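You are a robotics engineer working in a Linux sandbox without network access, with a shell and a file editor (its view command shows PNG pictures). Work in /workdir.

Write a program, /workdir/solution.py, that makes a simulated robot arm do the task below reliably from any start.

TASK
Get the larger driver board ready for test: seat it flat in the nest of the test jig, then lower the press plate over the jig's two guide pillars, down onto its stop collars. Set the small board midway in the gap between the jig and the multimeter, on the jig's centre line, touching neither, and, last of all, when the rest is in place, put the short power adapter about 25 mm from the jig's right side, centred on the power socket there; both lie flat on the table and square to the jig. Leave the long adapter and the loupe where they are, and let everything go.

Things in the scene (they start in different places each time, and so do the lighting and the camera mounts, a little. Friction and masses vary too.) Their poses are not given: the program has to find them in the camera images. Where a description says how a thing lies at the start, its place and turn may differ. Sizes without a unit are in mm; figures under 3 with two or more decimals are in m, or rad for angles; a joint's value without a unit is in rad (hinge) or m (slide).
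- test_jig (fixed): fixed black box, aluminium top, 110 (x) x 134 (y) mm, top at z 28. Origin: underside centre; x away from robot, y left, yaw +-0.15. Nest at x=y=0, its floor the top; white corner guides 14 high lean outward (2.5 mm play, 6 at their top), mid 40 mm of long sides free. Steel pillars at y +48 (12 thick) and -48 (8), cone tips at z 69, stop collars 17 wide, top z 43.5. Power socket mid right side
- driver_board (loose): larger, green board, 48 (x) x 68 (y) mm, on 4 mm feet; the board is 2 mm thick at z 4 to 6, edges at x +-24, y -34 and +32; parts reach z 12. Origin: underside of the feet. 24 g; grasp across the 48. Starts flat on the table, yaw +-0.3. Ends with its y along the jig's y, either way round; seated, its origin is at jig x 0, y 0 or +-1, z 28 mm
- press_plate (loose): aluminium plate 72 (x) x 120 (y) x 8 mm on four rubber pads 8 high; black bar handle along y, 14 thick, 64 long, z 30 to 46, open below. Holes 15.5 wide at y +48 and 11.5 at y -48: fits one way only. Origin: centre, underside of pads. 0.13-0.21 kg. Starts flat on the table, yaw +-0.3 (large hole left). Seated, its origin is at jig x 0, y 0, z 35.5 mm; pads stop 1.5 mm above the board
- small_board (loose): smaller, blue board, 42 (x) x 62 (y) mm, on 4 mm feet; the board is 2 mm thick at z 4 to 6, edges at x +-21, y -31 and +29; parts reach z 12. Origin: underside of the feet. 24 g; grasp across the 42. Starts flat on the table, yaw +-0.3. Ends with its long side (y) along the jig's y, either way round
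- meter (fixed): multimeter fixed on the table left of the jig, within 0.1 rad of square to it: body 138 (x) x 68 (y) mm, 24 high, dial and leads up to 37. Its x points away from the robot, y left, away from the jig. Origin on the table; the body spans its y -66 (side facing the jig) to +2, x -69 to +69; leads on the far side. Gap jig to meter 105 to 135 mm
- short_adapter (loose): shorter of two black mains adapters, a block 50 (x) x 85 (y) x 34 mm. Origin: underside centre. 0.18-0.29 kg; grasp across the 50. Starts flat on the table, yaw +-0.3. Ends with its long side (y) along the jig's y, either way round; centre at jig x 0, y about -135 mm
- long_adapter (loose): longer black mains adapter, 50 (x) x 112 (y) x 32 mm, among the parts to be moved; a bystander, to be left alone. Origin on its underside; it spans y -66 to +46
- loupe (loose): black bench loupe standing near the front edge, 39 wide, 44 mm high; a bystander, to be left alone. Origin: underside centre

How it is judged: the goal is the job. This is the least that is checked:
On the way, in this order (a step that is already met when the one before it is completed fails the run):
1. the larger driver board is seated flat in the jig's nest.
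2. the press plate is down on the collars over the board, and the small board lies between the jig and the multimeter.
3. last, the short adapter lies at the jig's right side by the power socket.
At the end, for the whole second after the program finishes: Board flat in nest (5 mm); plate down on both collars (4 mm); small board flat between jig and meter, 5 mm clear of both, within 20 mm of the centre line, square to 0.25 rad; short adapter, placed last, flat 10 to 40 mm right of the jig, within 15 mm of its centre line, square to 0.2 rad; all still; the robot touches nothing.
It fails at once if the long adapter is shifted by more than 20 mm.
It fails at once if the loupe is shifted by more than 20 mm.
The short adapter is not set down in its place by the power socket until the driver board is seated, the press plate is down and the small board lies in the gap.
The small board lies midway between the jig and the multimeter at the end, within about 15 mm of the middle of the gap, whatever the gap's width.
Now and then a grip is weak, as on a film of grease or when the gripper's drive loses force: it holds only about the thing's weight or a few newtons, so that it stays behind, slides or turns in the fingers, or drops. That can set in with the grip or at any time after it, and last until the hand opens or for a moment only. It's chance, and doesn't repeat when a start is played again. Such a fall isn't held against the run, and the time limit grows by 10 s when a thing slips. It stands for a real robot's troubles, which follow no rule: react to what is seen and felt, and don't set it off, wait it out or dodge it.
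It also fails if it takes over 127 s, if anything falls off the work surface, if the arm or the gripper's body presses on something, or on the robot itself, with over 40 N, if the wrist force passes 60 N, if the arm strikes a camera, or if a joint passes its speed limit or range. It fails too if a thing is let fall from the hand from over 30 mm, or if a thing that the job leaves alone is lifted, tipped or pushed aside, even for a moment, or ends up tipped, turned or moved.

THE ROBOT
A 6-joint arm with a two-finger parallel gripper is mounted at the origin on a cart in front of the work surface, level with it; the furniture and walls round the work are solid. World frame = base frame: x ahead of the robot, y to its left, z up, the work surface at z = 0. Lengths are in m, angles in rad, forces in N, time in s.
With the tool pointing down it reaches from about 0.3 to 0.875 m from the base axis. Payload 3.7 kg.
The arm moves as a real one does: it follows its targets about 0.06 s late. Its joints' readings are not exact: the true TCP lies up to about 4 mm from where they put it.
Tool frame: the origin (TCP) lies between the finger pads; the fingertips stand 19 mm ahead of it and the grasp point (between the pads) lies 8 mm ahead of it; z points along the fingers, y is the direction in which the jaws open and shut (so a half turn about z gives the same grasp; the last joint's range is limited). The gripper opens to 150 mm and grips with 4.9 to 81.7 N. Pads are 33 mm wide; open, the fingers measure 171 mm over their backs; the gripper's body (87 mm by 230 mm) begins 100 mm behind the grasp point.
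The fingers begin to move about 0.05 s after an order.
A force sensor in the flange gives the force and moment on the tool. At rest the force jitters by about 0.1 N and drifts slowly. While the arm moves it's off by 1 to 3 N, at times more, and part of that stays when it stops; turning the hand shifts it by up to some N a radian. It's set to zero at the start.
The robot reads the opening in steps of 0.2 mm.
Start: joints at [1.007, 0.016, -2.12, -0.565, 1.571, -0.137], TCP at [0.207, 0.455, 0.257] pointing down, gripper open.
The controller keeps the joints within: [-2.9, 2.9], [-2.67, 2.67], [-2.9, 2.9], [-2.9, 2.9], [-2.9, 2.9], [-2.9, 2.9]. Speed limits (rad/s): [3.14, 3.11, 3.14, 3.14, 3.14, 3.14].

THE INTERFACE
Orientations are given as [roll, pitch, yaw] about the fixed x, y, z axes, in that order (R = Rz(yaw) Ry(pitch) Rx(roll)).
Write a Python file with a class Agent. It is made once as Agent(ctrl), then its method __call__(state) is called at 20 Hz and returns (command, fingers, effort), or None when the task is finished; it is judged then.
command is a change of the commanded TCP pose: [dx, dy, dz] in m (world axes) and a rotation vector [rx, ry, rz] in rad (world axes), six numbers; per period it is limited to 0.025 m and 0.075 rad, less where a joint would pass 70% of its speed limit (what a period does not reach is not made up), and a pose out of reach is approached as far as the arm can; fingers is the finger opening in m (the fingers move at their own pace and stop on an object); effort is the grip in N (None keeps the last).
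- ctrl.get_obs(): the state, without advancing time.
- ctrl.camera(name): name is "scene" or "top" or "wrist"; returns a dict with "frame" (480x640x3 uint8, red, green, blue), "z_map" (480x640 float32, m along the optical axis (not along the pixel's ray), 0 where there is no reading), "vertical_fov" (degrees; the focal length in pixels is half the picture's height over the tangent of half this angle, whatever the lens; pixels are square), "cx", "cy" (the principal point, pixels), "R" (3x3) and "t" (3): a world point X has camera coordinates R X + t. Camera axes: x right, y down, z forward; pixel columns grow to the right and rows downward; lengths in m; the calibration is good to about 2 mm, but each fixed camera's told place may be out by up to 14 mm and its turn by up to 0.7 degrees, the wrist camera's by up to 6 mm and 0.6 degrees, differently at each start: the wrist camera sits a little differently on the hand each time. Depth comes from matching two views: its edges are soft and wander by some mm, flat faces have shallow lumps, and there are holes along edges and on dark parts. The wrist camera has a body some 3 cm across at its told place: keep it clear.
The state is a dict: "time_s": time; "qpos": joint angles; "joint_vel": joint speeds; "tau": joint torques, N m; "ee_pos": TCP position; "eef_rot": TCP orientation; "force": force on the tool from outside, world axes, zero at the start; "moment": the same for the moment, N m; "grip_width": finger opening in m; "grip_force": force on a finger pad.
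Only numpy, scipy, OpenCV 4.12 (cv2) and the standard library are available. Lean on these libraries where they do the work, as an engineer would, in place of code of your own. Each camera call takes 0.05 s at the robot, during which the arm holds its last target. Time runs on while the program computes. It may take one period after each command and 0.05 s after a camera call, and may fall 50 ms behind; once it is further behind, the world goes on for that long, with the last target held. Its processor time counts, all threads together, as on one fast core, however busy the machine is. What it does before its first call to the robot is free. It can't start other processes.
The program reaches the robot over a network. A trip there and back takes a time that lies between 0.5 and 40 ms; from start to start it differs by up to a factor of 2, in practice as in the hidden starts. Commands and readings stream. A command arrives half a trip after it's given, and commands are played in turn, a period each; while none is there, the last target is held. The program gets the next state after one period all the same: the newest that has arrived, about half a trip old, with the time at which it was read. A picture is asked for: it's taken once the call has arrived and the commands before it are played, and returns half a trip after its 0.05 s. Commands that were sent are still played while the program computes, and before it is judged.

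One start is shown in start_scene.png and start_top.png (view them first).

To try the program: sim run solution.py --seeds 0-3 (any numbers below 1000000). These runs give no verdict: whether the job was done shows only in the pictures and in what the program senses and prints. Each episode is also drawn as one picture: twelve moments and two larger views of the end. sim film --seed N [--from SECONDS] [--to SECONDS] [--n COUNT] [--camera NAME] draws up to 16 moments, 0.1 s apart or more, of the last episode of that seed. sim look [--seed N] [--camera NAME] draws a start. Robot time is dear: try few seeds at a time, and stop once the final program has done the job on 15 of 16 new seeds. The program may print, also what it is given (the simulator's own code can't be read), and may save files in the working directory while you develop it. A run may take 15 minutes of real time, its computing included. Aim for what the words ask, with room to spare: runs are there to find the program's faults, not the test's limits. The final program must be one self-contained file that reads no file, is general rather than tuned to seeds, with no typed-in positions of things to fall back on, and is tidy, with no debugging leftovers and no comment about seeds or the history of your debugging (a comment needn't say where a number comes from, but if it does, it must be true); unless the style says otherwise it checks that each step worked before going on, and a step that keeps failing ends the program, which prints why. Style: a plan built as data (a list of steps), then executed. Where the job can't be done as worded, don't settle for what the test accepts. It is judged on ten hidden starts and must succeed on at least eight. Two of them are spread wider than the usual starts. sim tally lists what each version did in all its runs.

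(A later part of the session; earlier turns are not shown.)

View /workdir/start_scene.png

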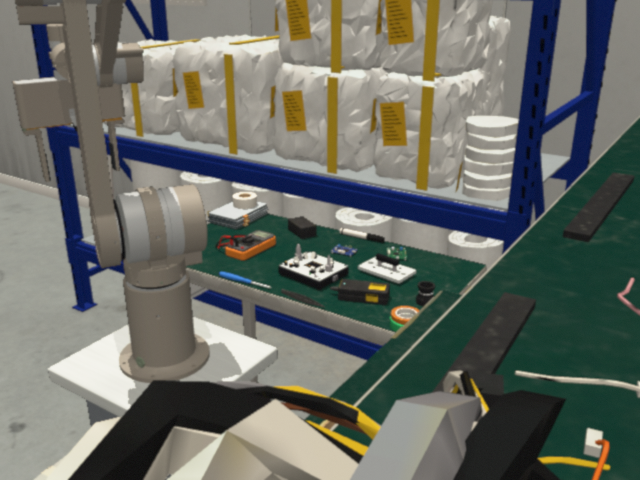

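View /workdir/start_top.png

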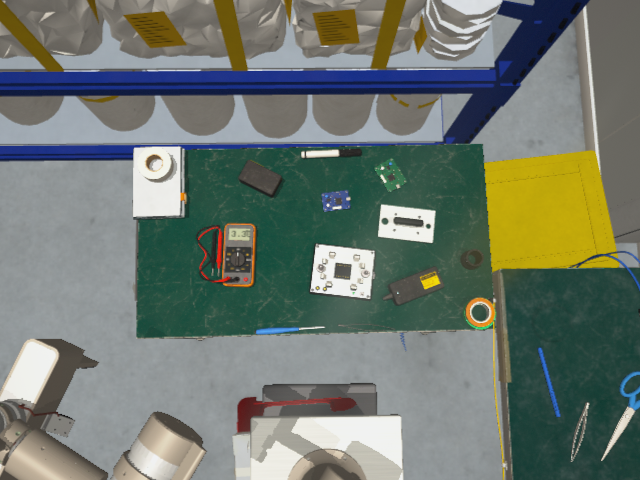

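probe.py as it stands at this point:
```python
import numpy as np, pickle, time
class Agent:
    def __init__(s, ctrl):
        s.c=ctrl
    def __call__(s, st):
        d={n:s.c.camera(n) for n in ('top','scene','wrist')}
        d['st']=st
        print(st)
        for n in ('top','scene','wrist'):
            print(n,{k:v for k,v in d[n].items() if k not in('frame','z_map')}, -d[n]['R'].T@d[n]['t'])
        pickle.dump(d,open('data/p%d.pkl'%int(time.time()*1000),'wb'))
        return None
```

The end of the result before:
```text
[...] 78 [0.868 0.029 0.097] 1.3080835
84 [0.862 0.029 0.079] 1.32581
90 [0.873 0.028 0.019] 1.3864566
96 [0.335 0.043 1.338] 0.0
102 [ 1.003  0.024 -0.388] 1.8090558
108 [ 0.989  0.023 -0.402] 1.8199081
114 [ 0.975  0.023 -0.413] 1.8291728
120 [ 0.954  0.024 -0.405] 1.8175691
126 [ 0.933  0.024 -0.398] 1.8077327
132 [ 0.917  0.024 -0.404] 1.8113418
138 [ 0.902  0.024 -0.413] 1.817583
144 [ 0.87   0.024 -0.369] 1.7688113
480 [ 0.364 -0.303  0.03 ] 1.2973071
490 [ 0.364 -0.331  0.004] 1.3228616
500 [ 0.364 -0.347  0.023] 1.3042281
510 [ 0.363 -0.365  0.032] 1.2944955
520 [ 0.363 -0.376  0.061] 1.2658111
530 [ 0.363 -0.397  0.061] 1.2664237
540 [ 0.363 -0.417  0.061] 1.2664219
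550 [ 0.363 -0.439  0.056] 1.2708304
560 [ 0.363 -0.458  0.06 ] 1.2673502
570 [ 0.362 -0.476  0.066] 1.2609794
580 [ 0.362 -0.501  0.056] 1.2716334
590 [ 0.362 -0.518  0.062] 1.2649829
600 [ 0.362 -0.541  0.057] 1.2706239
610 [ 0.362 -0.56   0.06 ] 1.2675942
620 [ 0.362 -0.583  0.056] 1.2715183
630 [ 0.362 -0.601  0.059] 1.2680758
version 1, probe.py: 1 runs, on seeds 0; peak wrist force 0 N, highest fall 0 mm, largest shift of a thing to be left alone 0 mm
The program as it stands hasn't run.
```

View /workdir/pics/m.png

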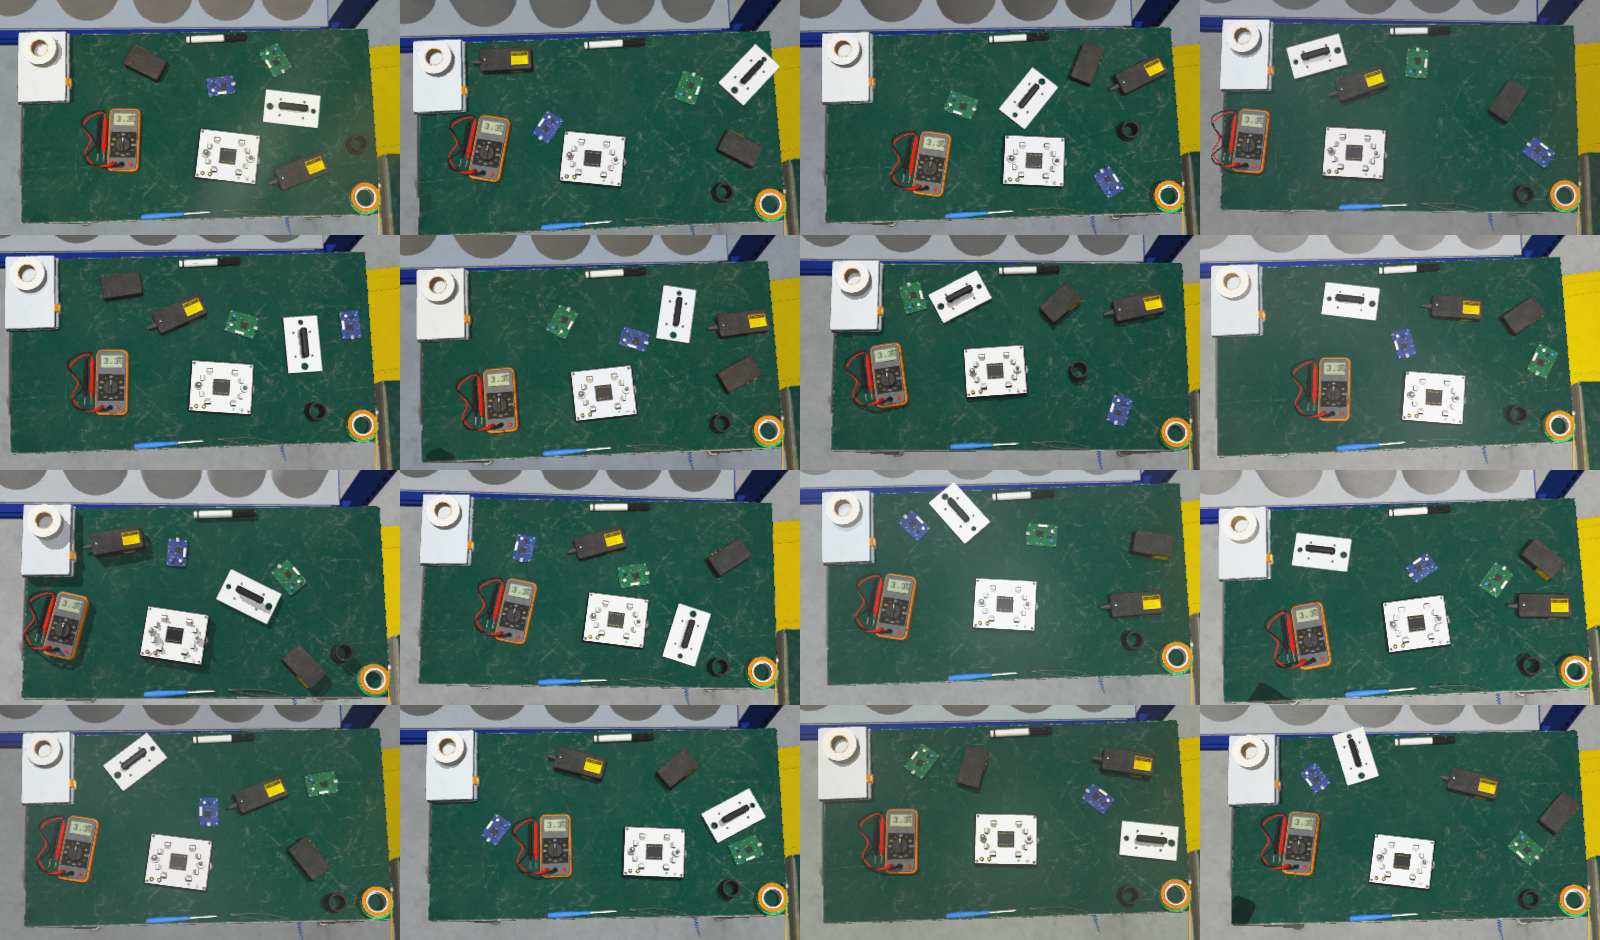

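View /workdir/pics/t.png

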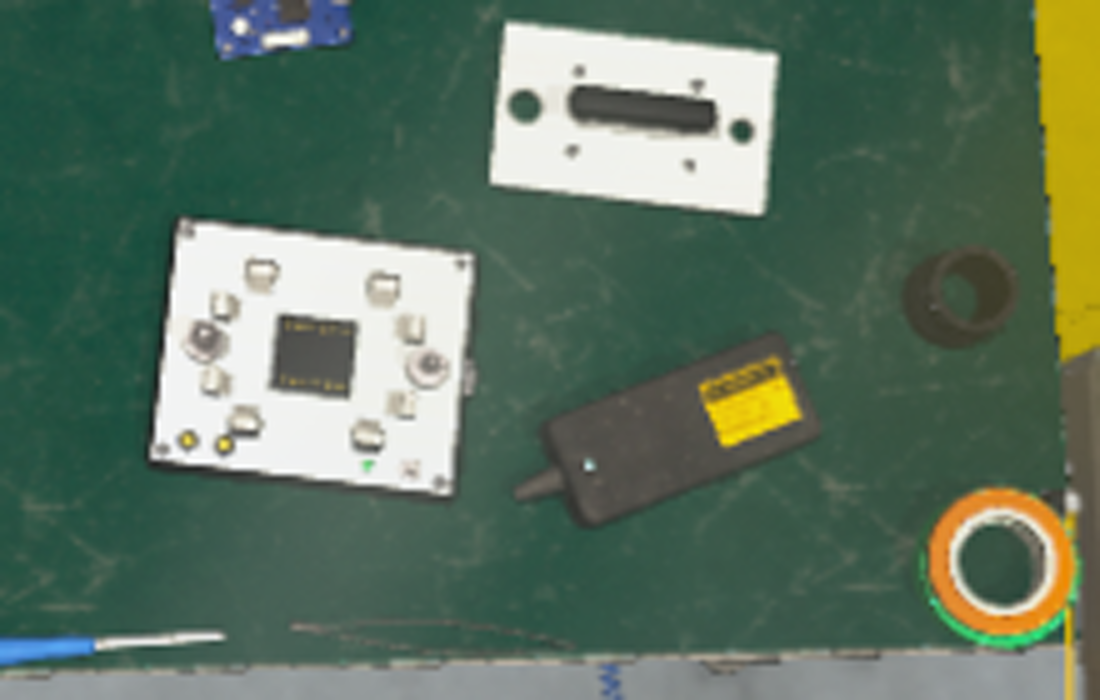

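```bash
cd /workdir; cat > probe.py <<'E'
import numpy as np, pickle, time
from scipy.spatial.transform import Rotation as Rot
def down(yaw): return Rot.from_euler('xyz',[np.pi,0,yaw])
class Agent:
    def __init__(s, ctrl):
        s.c=ctrl; s.g=None; s.log=[]; s.views=[]; s.w=0.15
    def __call__(s, st):
        s.st=st
        if s.g is None:
            s.p=st['ee_pos'].copy(); s.R=Rot.from_euler('xyz',st['eef_rot']); s.yaw=st['eef_rot'][2]; s.g=s.run()
        s.log.append((dict(st),s.p.copy(),s.yaw))
        return next(s.g,None)
    def step(s,p,yaw):
        R=down(yaw); d=np.r_[p-s.p,(R*s.R.inv()).as_rotvec()]; s.p=p.copy(); s.R=R; s.yaw=yaw
        return d,s.w,20
    def move(s,p,yaw,hold=6):
        p=np.array(p,float); p0,y0=s.p.copy(),s.yaw
        T=max(np.linalg.norm(p-p0)/.35*1.57,abs(yaw-y0)/1.35*1.57,.4); n=int(T*20)+1
        for i in range(1,n+1):
            a=.5-.5*np.cos(np.pi*i/n); yield s.step(p0+a*(p-p0),y0+a*(yaw-y0))
        for i in range(hold): yield s.step(p,yaw)
    def snap(s,n='wrist'):
        v=s.c.camera(n); v['st']=s.c.get_obs(); v['name']=n; s.views.append(v)
    def run(s):
        s.snap('top'); s.snap('top')
        h=np.pi/2
        for p,y in [((.5,.25,.12),h),((.5,0,.12),h),((.5,0,.12),0),((.5,0,.12),-h),((.5,0,.09),-h),((.5,-.18,.12),-h),((.66,-.2,.12),-h),((.66,-.04,.12),-h),((.66,.12,.12),-h)]:
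            yield from s.move(p,y); s.snap()
        s.w=0.07
        yield from s.move((.55,0,.25),-h); s.snap(); s.snap('top')
        pickle.dump((s.views,s.log),open('data/q%d.pkl'%int(time.time()*1000),'wb'))
E
sim run probe.py --seeds 0,9,12 ; ls data pics
```

```text
seed 0: ran (16.07 s)
  peaks (forces smoothed over 0.04 s; joint_speed as a share of its limit): {'wrist_N': 1.78, 'joint_speed': 0.42}
seed 9: ran (16.07 s)
  peaks (forces smoothed over 0.04 s; joint_speed as a share of its limit): {'wrist_N': 1.78, 'joint_speed': 0.42}
seed 12: ran (16.07 s)
  peaks (forces smoothed over 0.04 s; joint_speed as a share of its limit): {'wrist_N': 1.78, 'joint_speed': 0.42}
seed 0 drawn, picture: /workdir/pics/film_4_0.png
seed 9 drawn, picture: /workdir/pics/film_4_9.png
seed 12 drawn, picture: /workdir/pics/film_4_12.png
3 run
data:
p1799221626282.pkl
q1799221796984.pkl
q1799221797643.pkl
q1799221799283.pkl

pics:
film_4_0.png
film_4_12.png
film_4_9.png
look_1.png
look_10.png
look_11.png
look_12.png
look_13.png
look_14.png
look_15.png
look_16.png
look_17.png
look_18.png
look_19.png
look_2.png
look_3.png
look_4.png
look_5.png
look_6.png
look_7.png
look_8.png
look_9.png
m.png
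t.png
```

```bash
cd /workdir; cat > show.py <<'E'
import pickle,glob,cv2,numpy as np
from scipy.spatial.transform import Rotation as Rot
np.set_printoptions(precision=4,suppress=True,linewidth=160)
def cloud(c):
    z=c['z_map'];f=240/np.tan(np.radians(c['vertical_fov']/2))
    v,u=np.mgrid[:480,:640]
    return (np.dstack([(u-c['cx'])/f*z,(v-c['cy'])/f*z,z])-c['t'])@c['R']
for k,fn in enumerate(sorted(glob.glob('data/q*'))):
    V,L=pickle.load(open(fn,'rb'))
    T=[];H=[]
    for c in V:
        W=cloud(c);z=c['z_map']
        m=(z>0)&(abs(W[...,2])<.012)&(W[...,0]>.37)&(W[...,0]<.72)&(W[...,1]>-.29)&(W[...,1]<.38)
        P=W[m];C=-c['R'].T@c['t'];A=np.c_[P[:,:2]-C[:2],np.ones(len(P))];g=np.ones(len(P),bool)
        for i in range(6):
            a=np.linalg.lstsq(A[g],P[g,2],rcond=None)[0];r=P[:,2]-A@a;s=1.48*np.median(abs(r[g]));g=abs(r)<2.5*s
        Rt=Rot.from_euler('xyz',c['st']['eef_rot']).as_matrix()
        print(c['name'],c['st']['ee_pos'],c['st']['eef_rot'],'plane',a,'sd %.4f'%s,'mount',Rt.T@(C-c['st']['ee_pos']), c['st']['force'])
        h=cv2.applyColorMap(np.clip((W[...,2]+.01)/.06*255,0,255).astype('u1'),cv2.COLORMAP_TURBO);h[z==0]=0
        if c['name']=='wrist':T.append(c['frame'][...,::-1]);H.append(h)
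    sel=[0,1,4,6,7,8]
    cv2.imwrite('pics/w%d.png'%k,np.vstack([np.hstack([T[i] for i in sel[:3]]),np.hstack([H[i] for i in sel[:3]]),np.hstack([T[i] for i in sel[3:]]),np.hstack([H[i] for i in sel[3:]])]))
for st,p,y in L[55:110]: print(round(st['time_s'],3),st['ee_pos']-p,round(st['eef_rot'][2]-y,4),st['force'])
E
python3 show.py
```

View /workdir/pics/w0.png

View /workdir/pics/w2.png

View /workdir/pics/film_4_9.png

```text
top [0.2067 0.4547 0.2569] [-3.1414  0.0015  1.144 ] plane [-0.0014  0.0021  0.003 ] sd 0.0033 mount [-0.3228  0.287  -1.0804] [ 0.0995 -0.03    0.0172]
top [0.2067 0.4547 0.257 ] [-3.1414  0.0014  1.144 ] plane [-0.0007  0.0026  0.003 ] sd 0.0034 mount [-0.3227  0.287  -1.0803] [ 0.0316 -0.1689  0.034 ]
wrist [0.5    0.2502 0.1205] [-3.1414 -0.0013  1.5706] plane [-0.0048  0.0014  0.0045] sd 0.0007 mount [ 0.0771 -0.0019 -0.1883] [-4.4554  0.3997 -0.4917]
wrist [0.5001 0.0007 0.1207] [ 3.1412 -0.0016  1.5713] plane [-0.0037 -0.0006  0.0041] sd 0.0007 mount [ 0.0771 -0.0019 -0.1884] [-4.398   0.3577 -0.3266]
wrist [0.5003 0.0005 0.1207] [ 3.1414 -0.0018  0.0002] plane [0.002  0.0085 0.0043] sd 0.0007 mount [ 0.0771 -0.0019 -0.1884] [ 7.1549 -6.4905 -0.3594]
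wrist [0.5002 0.0004 0.1205] [ 3.1413 -0.0015 -1.5709] plane [0.011  0.0029 0.0039] sd 0.0007 mount [ 0.0771 -0.0019 -0.1883] [  0.8995 -17.5908  -0.2446]
wrist [0.5003 0.0005 0.0907] [ 3.1414 -0.0016 -1.5707] plane [0.0109 0.0028 0.0039] sd 0.0007 mount [ 0.0771 -0.0019 -0.1882] [  0.2835 -17.948   -0.0088]
wrist [ 0.5005 -0.1794  0.121 ] [-3.1412 -0.0022 -1.5702] plane [0.0112 0.0015 0.0041] sd 0.0007 mount [ 0.0772 -0.0019 -0.1885] [  0.08   -17.7637   0.3124]
wrist [ 0.6597 -0.1986  0.12  ] [ 3.1399 -0.001  -1.5697] plane [0.0111 0.0018 0.0048] sd 0.0007 mount [ 0.077  -0.002  -0.1882] [  0.1458 -17.7442  -0.6547]
wrist [ 0.6599 -0.04    0.1208] [ 3.1413 -0.0013 -1.5717] plane [0.011  0.0028 0.0046] sd 0.0007 mount [ 0.077  -0.0019 -0.1882] [  0.0407 -17.6257  -0.1174]
wrist [0.6605 0.1198 0.1209] [-3.1412 -0.0015 -1.5718] plane [0.0106 0.0035 0.0045] sd 0.0007 mount [ 0.077  -0.0019 -0.1884] [ -0.075  -18.2551  -0.1293]
wrist [0.5502 0.0003 0.2499] [ 3.1401 -0.0014 -1.5711] plane [0.0109 0.0029 0.0041] sd 0.0008 mount [ 0.0772 -0.0019 -0.1884] [  0.5597 -17.9588  -0.2272]
top [0.5502 0.0004 0.2499] [ 3.1401 -0.0014 -1.571 ] plane [-0.0012  0.0029  0.0032] sd 0.0034 mount [-0.0415  0.2167 -1.0875] [  0.6834 -17.8654  -0.172 ]
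top [0.2067 0.4547 0.2569] [-3.1414  0.0015  1.144 ] plane [ 0.0039  0.0041 -0.0086] sd 0.0030 mount [-0.3518  0.2683 -1.0997] [-0.3432 -0.2153 -0.0889]
top [0.2067 0.4547 0.257 ] [-3.1414  0.0014  1.144 ] plane [ 0.0043  0.0036 -0.0087] sd 0.0030 mount [-0.3517  0.2683 -1.0997] [ 0.0998 -0.1056 -0.1975]
wrist [0.5    0.2502 0.1205] [-3.1414 -0.0013  1.5706] plane [-0.0015  0.0014  0.0068] sd 0.0007 mount [ 0.0771 -0.0019 -0.1883] [-0.4981 -0.4159  0.0957]
wrist [0.5002 0.0007 0.1208] [ 3.1411 -0.0017  1.5713] plane [-0.0005 -0.0001  0.0065] sd 0.0007 mount [ 0.0771 -0.0019 -0.1883] [-0.1298 -0.1362  0.1339]
wrist [0.5004 0.0005 0.1208] [ 3.1414 -0.0019  0.0002] plane [0.0023 0.0052 0.0067] sd 0.0007 mount [ 0.0771 -0.0019 -0.1884] [ 0.3518  2.0031 -0.1892]
wrist [0.5002 0.0004 0.1205] [ 3.1413 -0.0015 -1.5709] plane [0.0076 0.0023 0.0063] sd 0.0007 mount [ 0.0771 -0.0019 -0.1883] [2.8393 1.5578 0.214 ]
wrist [0.5003 0.0005 0.0907] [ 3.1414 -0.0016 -1.5707] plane [0.0076 0.0023 0.0063] sd 0.0007 mount [ 0.0771 -0.0019 -0.1883] [2.2379 1.5702 0.1917]
wrist [ 0.5005 -0.1794  0.121 ] [-3.1412 -0.0022 -1.5701] plane [0.0078 0.0009 0.0065] sd 0.0007 mount [ 0.0772 -0.0019 -0.1885] [ 2.9684  1.5412 -0.2164]
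wrist [ 0.6597 -0.1986  0.12  ] [ 3.1399 -0.0009 -1.5697] plane [0.0077 0.0011 0.0071] sd 0.0007 mount [ 0.077  -0.002  -0.1882] [ 2.761   1.3683 -0.3725]
wrist [ 0.6599 -0.04    0.1208] [ 3.1413 -0.0013 -1.5717] plane [0.0076 0.0022 0.007 ] sd 0.0007 mount [ 0.077  -0.0019 -0.1882] [ 2.8652  1.5516 -0.0445]
wrist [0.6605 0.1198 0.1209] [-3.1412 -0.0015 -1.5718] plane [0.0074 0.0029 0.007 ] sd 0.0007 mount [ 0.0771 -0.0019 -0.1884] [2.512  1.8181 0.1721]
wrist [0.5502 0.0003 0.2499] [ 3.1401 -0.0014 -1.5711] plane [0.0075 0.0022 0.0066] sd 0.0008 mount [ 0.0772 -0.0019 -0.1884] [ 3.1814  2.0062 -0.0516]
top [0.5502 0.0004 0.2499] [ 3.1401 -0.0014 -1.571 ] plane [ 0.0034  0.0043 -0.0084] sd 0.0030 mount [-0.0228  0.2457 -1.1068] [2.7541 1.6675 0.049 ]
top [0.2067 0.4547 0.2569] [-3.1414  0.0015  1.144 ] plane [ 0.0028  0.0006 -0.0001] sd 0.0034 mount [-0.345   0.2678 -1.0973] [-0.2442 -0.1044 -0.2183]
top [0.2067 0.4547 0.257 ] [-3.1414  0.0014  1.144 ] plane [ 0.0034  0.0013 -0.0004] sd 0.0034 mount [-0.3449  0.2678 -1.0973] [ 0.1095 -0.1098 -0.0562]
wrist [0.5    0.2502 0.1205] [-3.1414 -0.0014  1.5706] plane [0.0054 0.0098 0.0047] sd 0.0007 mount [ 0.0771 -0.0019 -0.1883] [-0.2336  1.352  -0.3638]
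wrist [0.5001 0.0007 0.1207] [ 3.1412 -0.0017  1.5712] plane [0.0063 0.0077 0.0043] sd 0.0007 mount [ 0.0771 -0.0019 -0.1883] [ 0.0824  1.6426 -0.1974]
wrist [0.5004 0.0005 0.1207] [ 3.1414 -0.0018  0.0001] plane [ 0.0101 -0.0015  0.0045] sd 0.0007 mount [ 0.0771 -0.0019 -0.1884] [-3.4116 -2.7121 -0.5616]
wrist [0.5002 0.0004 0.1205] [ 3.1413 -0.0015 -1.5708] plane [ 0.001  -0.0055  0.0042] sd 0.0007 mount [ 0.0771 -0.0019 -0.1883] [-7.3525  0.4246 -0.4613]
wrist [0.5003 0.0005 0.0906] [ 3.1414 -0.0015 -1.5707] plane [ 0.0009 -0.0054  0.0042] sd 0.0007 mount [ 0.0771 -0.0019 -0.1883] [-6.7309  0.502  -0.0018]
wrist [ 0.5005 -0.1794  0.121 ] [-3.1412 -0.0022 -1.5701] plane [ 0.0011 -0.0068  0.0044] sd 0.0007 mount [ 0.0772 -0.0019 -0.1885] [-7.3416  0.4343 -0.3301]
wrist [ 0.6597 -0.1986  0.12  ] [ 3.14   -0.0009 -1.5697] plane [ 0.001  -0.0062  0.005 ] sd 0.0007 mount [ 0.077  -0.002  -0.1882] [-7.6324  0.1866 -0.3213]
wrist [ 0.6599 -0.04    0.1207] [ 3.1412 -0.0013 -1.5716] plane [ 0.0009 -0.0056  0.0048] sd 0.0007 mount [ 0.0771 -0.0019 -0.1882] [-7.1414  0.7719 -0.4176]
wrist [0.6605 0.1198 0.1208] [-3.1412 -0.0015 -1.5718] plane [ 0.0006 -0.0047  0.0048] sd 0.0007 mount [ 0.0771 -0.0019 -0.1884] [-7.4827  0.0733 -0.4382]
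wrist [0.5502 0.0003 0.2499] [ 3.1401 -0.0014 -1.5712] plane [ 0.0008 -0.0053  0.0043] sd 0.0008 mount [ 0.0772 -0.0019 -0.1884] [-7.1952 -0.0642  0.0289]
top [0.5502 0.0004 0.2499] [ 3.1401 -0.0014 -1.571 ] plane [ 0.0043  0.     -0.0004] sd 0.0034 mount [-0.0292  0.2434 -1.1044] [-7.0495 -0.0274  0.052 ]
2.908 [-0.      0.017   0.0007] 0.0005 [ 1.004   4.0153 -0.1931]
2.958 [-0.      0.0161  0.0007] 0.0 [0.5285 1.5011 0.7617]
3.008 [-0.      0.0149  0.0007] -0.0005 [-0.1269  1.3731 -0.912 ]
3.058 [-0.      0.0134  0.0007] -0.0009 [-0.0528  0.6032 -0.4789]
3.108 [0.     0.0116 0.0007] -0.0014 [-0.8963  1.465  -0.3415]
3.158 [0.     0.0096 0.0007] -0.0019 [ 0.1344  0.9994 -0.8214]
3.208 [0.     0.0075 0.0007] -0.0023 [-0.2059  0.8166 -0.5645]
3.258 [0.0001 0.0052 0.0007] -0.0027 [ 0.137   0.9227 -0.6086]
3.308 [0.0001 0.0029 0.0007] -0.0029 [ 0.1369  0.6175 -0.7383]
3.358 [0.0002 0.0006 0.0007] -0.0029 [-0.7161 -0.0894  0.4596]
3.408 [ 0.0002 -0.0005  0.0007] -0.0025 [ 0.051   0.5887 -0.4786]
3.458 [ 0.0002 -0.0004  0.0007] -0.0018 [ 0.11    1.2973 -0.4652]
3.508 [ 0.0002 -0.      0.0007] -0.001 [-0.104   1.4501 -0.1922]
3.558 [0.0001 0.0003 0.0007] -0.0003 [ 0.0571  1.3243 -0.7048]
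3.608 [0.0001 0.0006 0.0007] 0.0002 [ 0.0846  1.4397 -0.1931]
3.658 [0.0001 0.0007 0.0007] 0.0004 [ 0.6636  1.7638 -0.3189]
3.758 [0.0002 0.0007 0.0007] 0.0033 [ 0.0832  1.5819 -0.2618]
3.808 [0.0002 0.0007 0.0007] 0.0087 [ 0.5301  1.773  -0.7396]
3.858 [0.0002 0.0007 0.0007] 0.0135 [ 0.4339  0.7712 -0.1892]
3.908 [0.0002 0.0007 0.0007] 0.0188 [-0.269   0.7013 -0.2821]
3.958 [0.0001 0.0007 0.0007] 0.0242 [ 0.155   1.472  -0.4146]
4.008 [0.0001 0.0007 0.0007] 0.0295 [ 0.2474  1.7215 -0.6864]
4.058 [0.0001 0.0007 0.0007] 0.0345 [ 0.1163  1.4627 -0.2725]
4.108 [0.0001 0.0007 0.0007] 0.0392 [ 0.3323  1.0675 -1.5637]
4.158 [0.0002 0.0007 0.0007] 0.0437 [ 0.2331  0.5415 -0.0237]
4.208 [0.0002 0.0007 0.0008] 0.0479 [-0.0521  1.2701 -0.0578]
4.258 [0.0003 0.0007 0.0008] 0.0518 [ 0.3156  0.679  -0.3941]
4.308 [0.0003 0.0007 0.0009] 0.0552 [0.1501 0.7206 0.2756]
4.358 [0.0004 0.0007 0.0009] 0.0583 [-0.384   0.4488 -0.621 ]
4.408 [0.0004 0.0007 0.0009] 0.0609 [-0.4598  0.8947 -0.2757]
4.458 [0.0005 0.0007 0.001 ] 0.0631 [ 0.4906  0.6173 -0.4121]
4.508 [0.0005 0.0007 0.001 ] 0.0649 [-0.2754  0.1321 -0.3905]
4.558 [0.0006 0.0006 0.0011] 0.0662 [-0.3341 -0.1047  0.4552]
4.608 [0.0006 0.0006 0.0011] 0.067 [-0.445  -0.7546 -0.2005]
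4.658 [0.0006 0.0006 0.0011] 0.0673 [-0.6982 -1.0913 -0.5387]
4.708 [0.0007 0.0006 0.0012] 0.0672 [ 0.2    -1.2946  0.0331]
4.758 [0.0007 0.0005 0.0012] 0.0665 [-0.0939 -2.7804 -0.3549]
4.808 [0.0007 0.0005 0.0012] 0.0654 [-0.6048 -1.6859 -0.6008]
4.858 [0.0008 0.0005 0.0013] 0.0638 [-1.4102 -2.0193 -0.7867]
4.908 [0.0008 0.0005 0.0013] 0.0617 [-0.6674 -0.8045  0.2637]
4.958 [0.0008 0.0004 0.0013] 0.0592 [-2.3387 -1.8168 -0.3248]
5.008 [0.0008 0.0004 0.0013] 0.0563 [-1.9532 -2.5065 -0.9226]
5.058 [0.0008 0.0004 0.0013] 0.0531 [-1.9632 -2.064  -0.7727]
5.108 [0.0009 0.0005 0.0013] 0.0494 [-2.0131 -2.1691  0.1581]
5.158 [0.0009 0.0005 0.0014] 0.0454 [-2.6902 -3.1308 -0.537 ]
5.208 [0.0009 0.0005 0.0014] 0.041 [-2.4316 -2.5183 -0.0953]
5.258 [0.0009 0.0005 0.0014] 0.0365 [-2.9709 -3.0551 -0.8193]
5.308 [0.0009 0.0005 0.0014] 0.0315 [-2.3469 -2.8745 -1.7173]
5.358 [0.0009 0.0005 0.0014] 0.0264 [-2.0034 -2.5108 -0.4954]
5.408 [0.0009 0.0005 0.0014] 0.0211 [-2.0369 -2.8073 -0.1671]
5.458 [0.0009 0.0005 0.0014] 0.0156 [-2.3725 -3.2331 -0.4577]
5.508 [0.0009 0.0005 0.0014] 0.01 [-3.3851 -2.6697 -0.3719]
5.558 [0.0008 0.0005 0.0013] 0.0044 [-3.1257 -2.886  -0.6955]
5.608 [0.0007 0.0005 0.0013] 0.0011 [-3.4185 -2.5635 -0.4118]
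5.658 [0.0006 0.0005 0.0012] 0.0005 [-3.5696 -2.7139 -0.2676]
```

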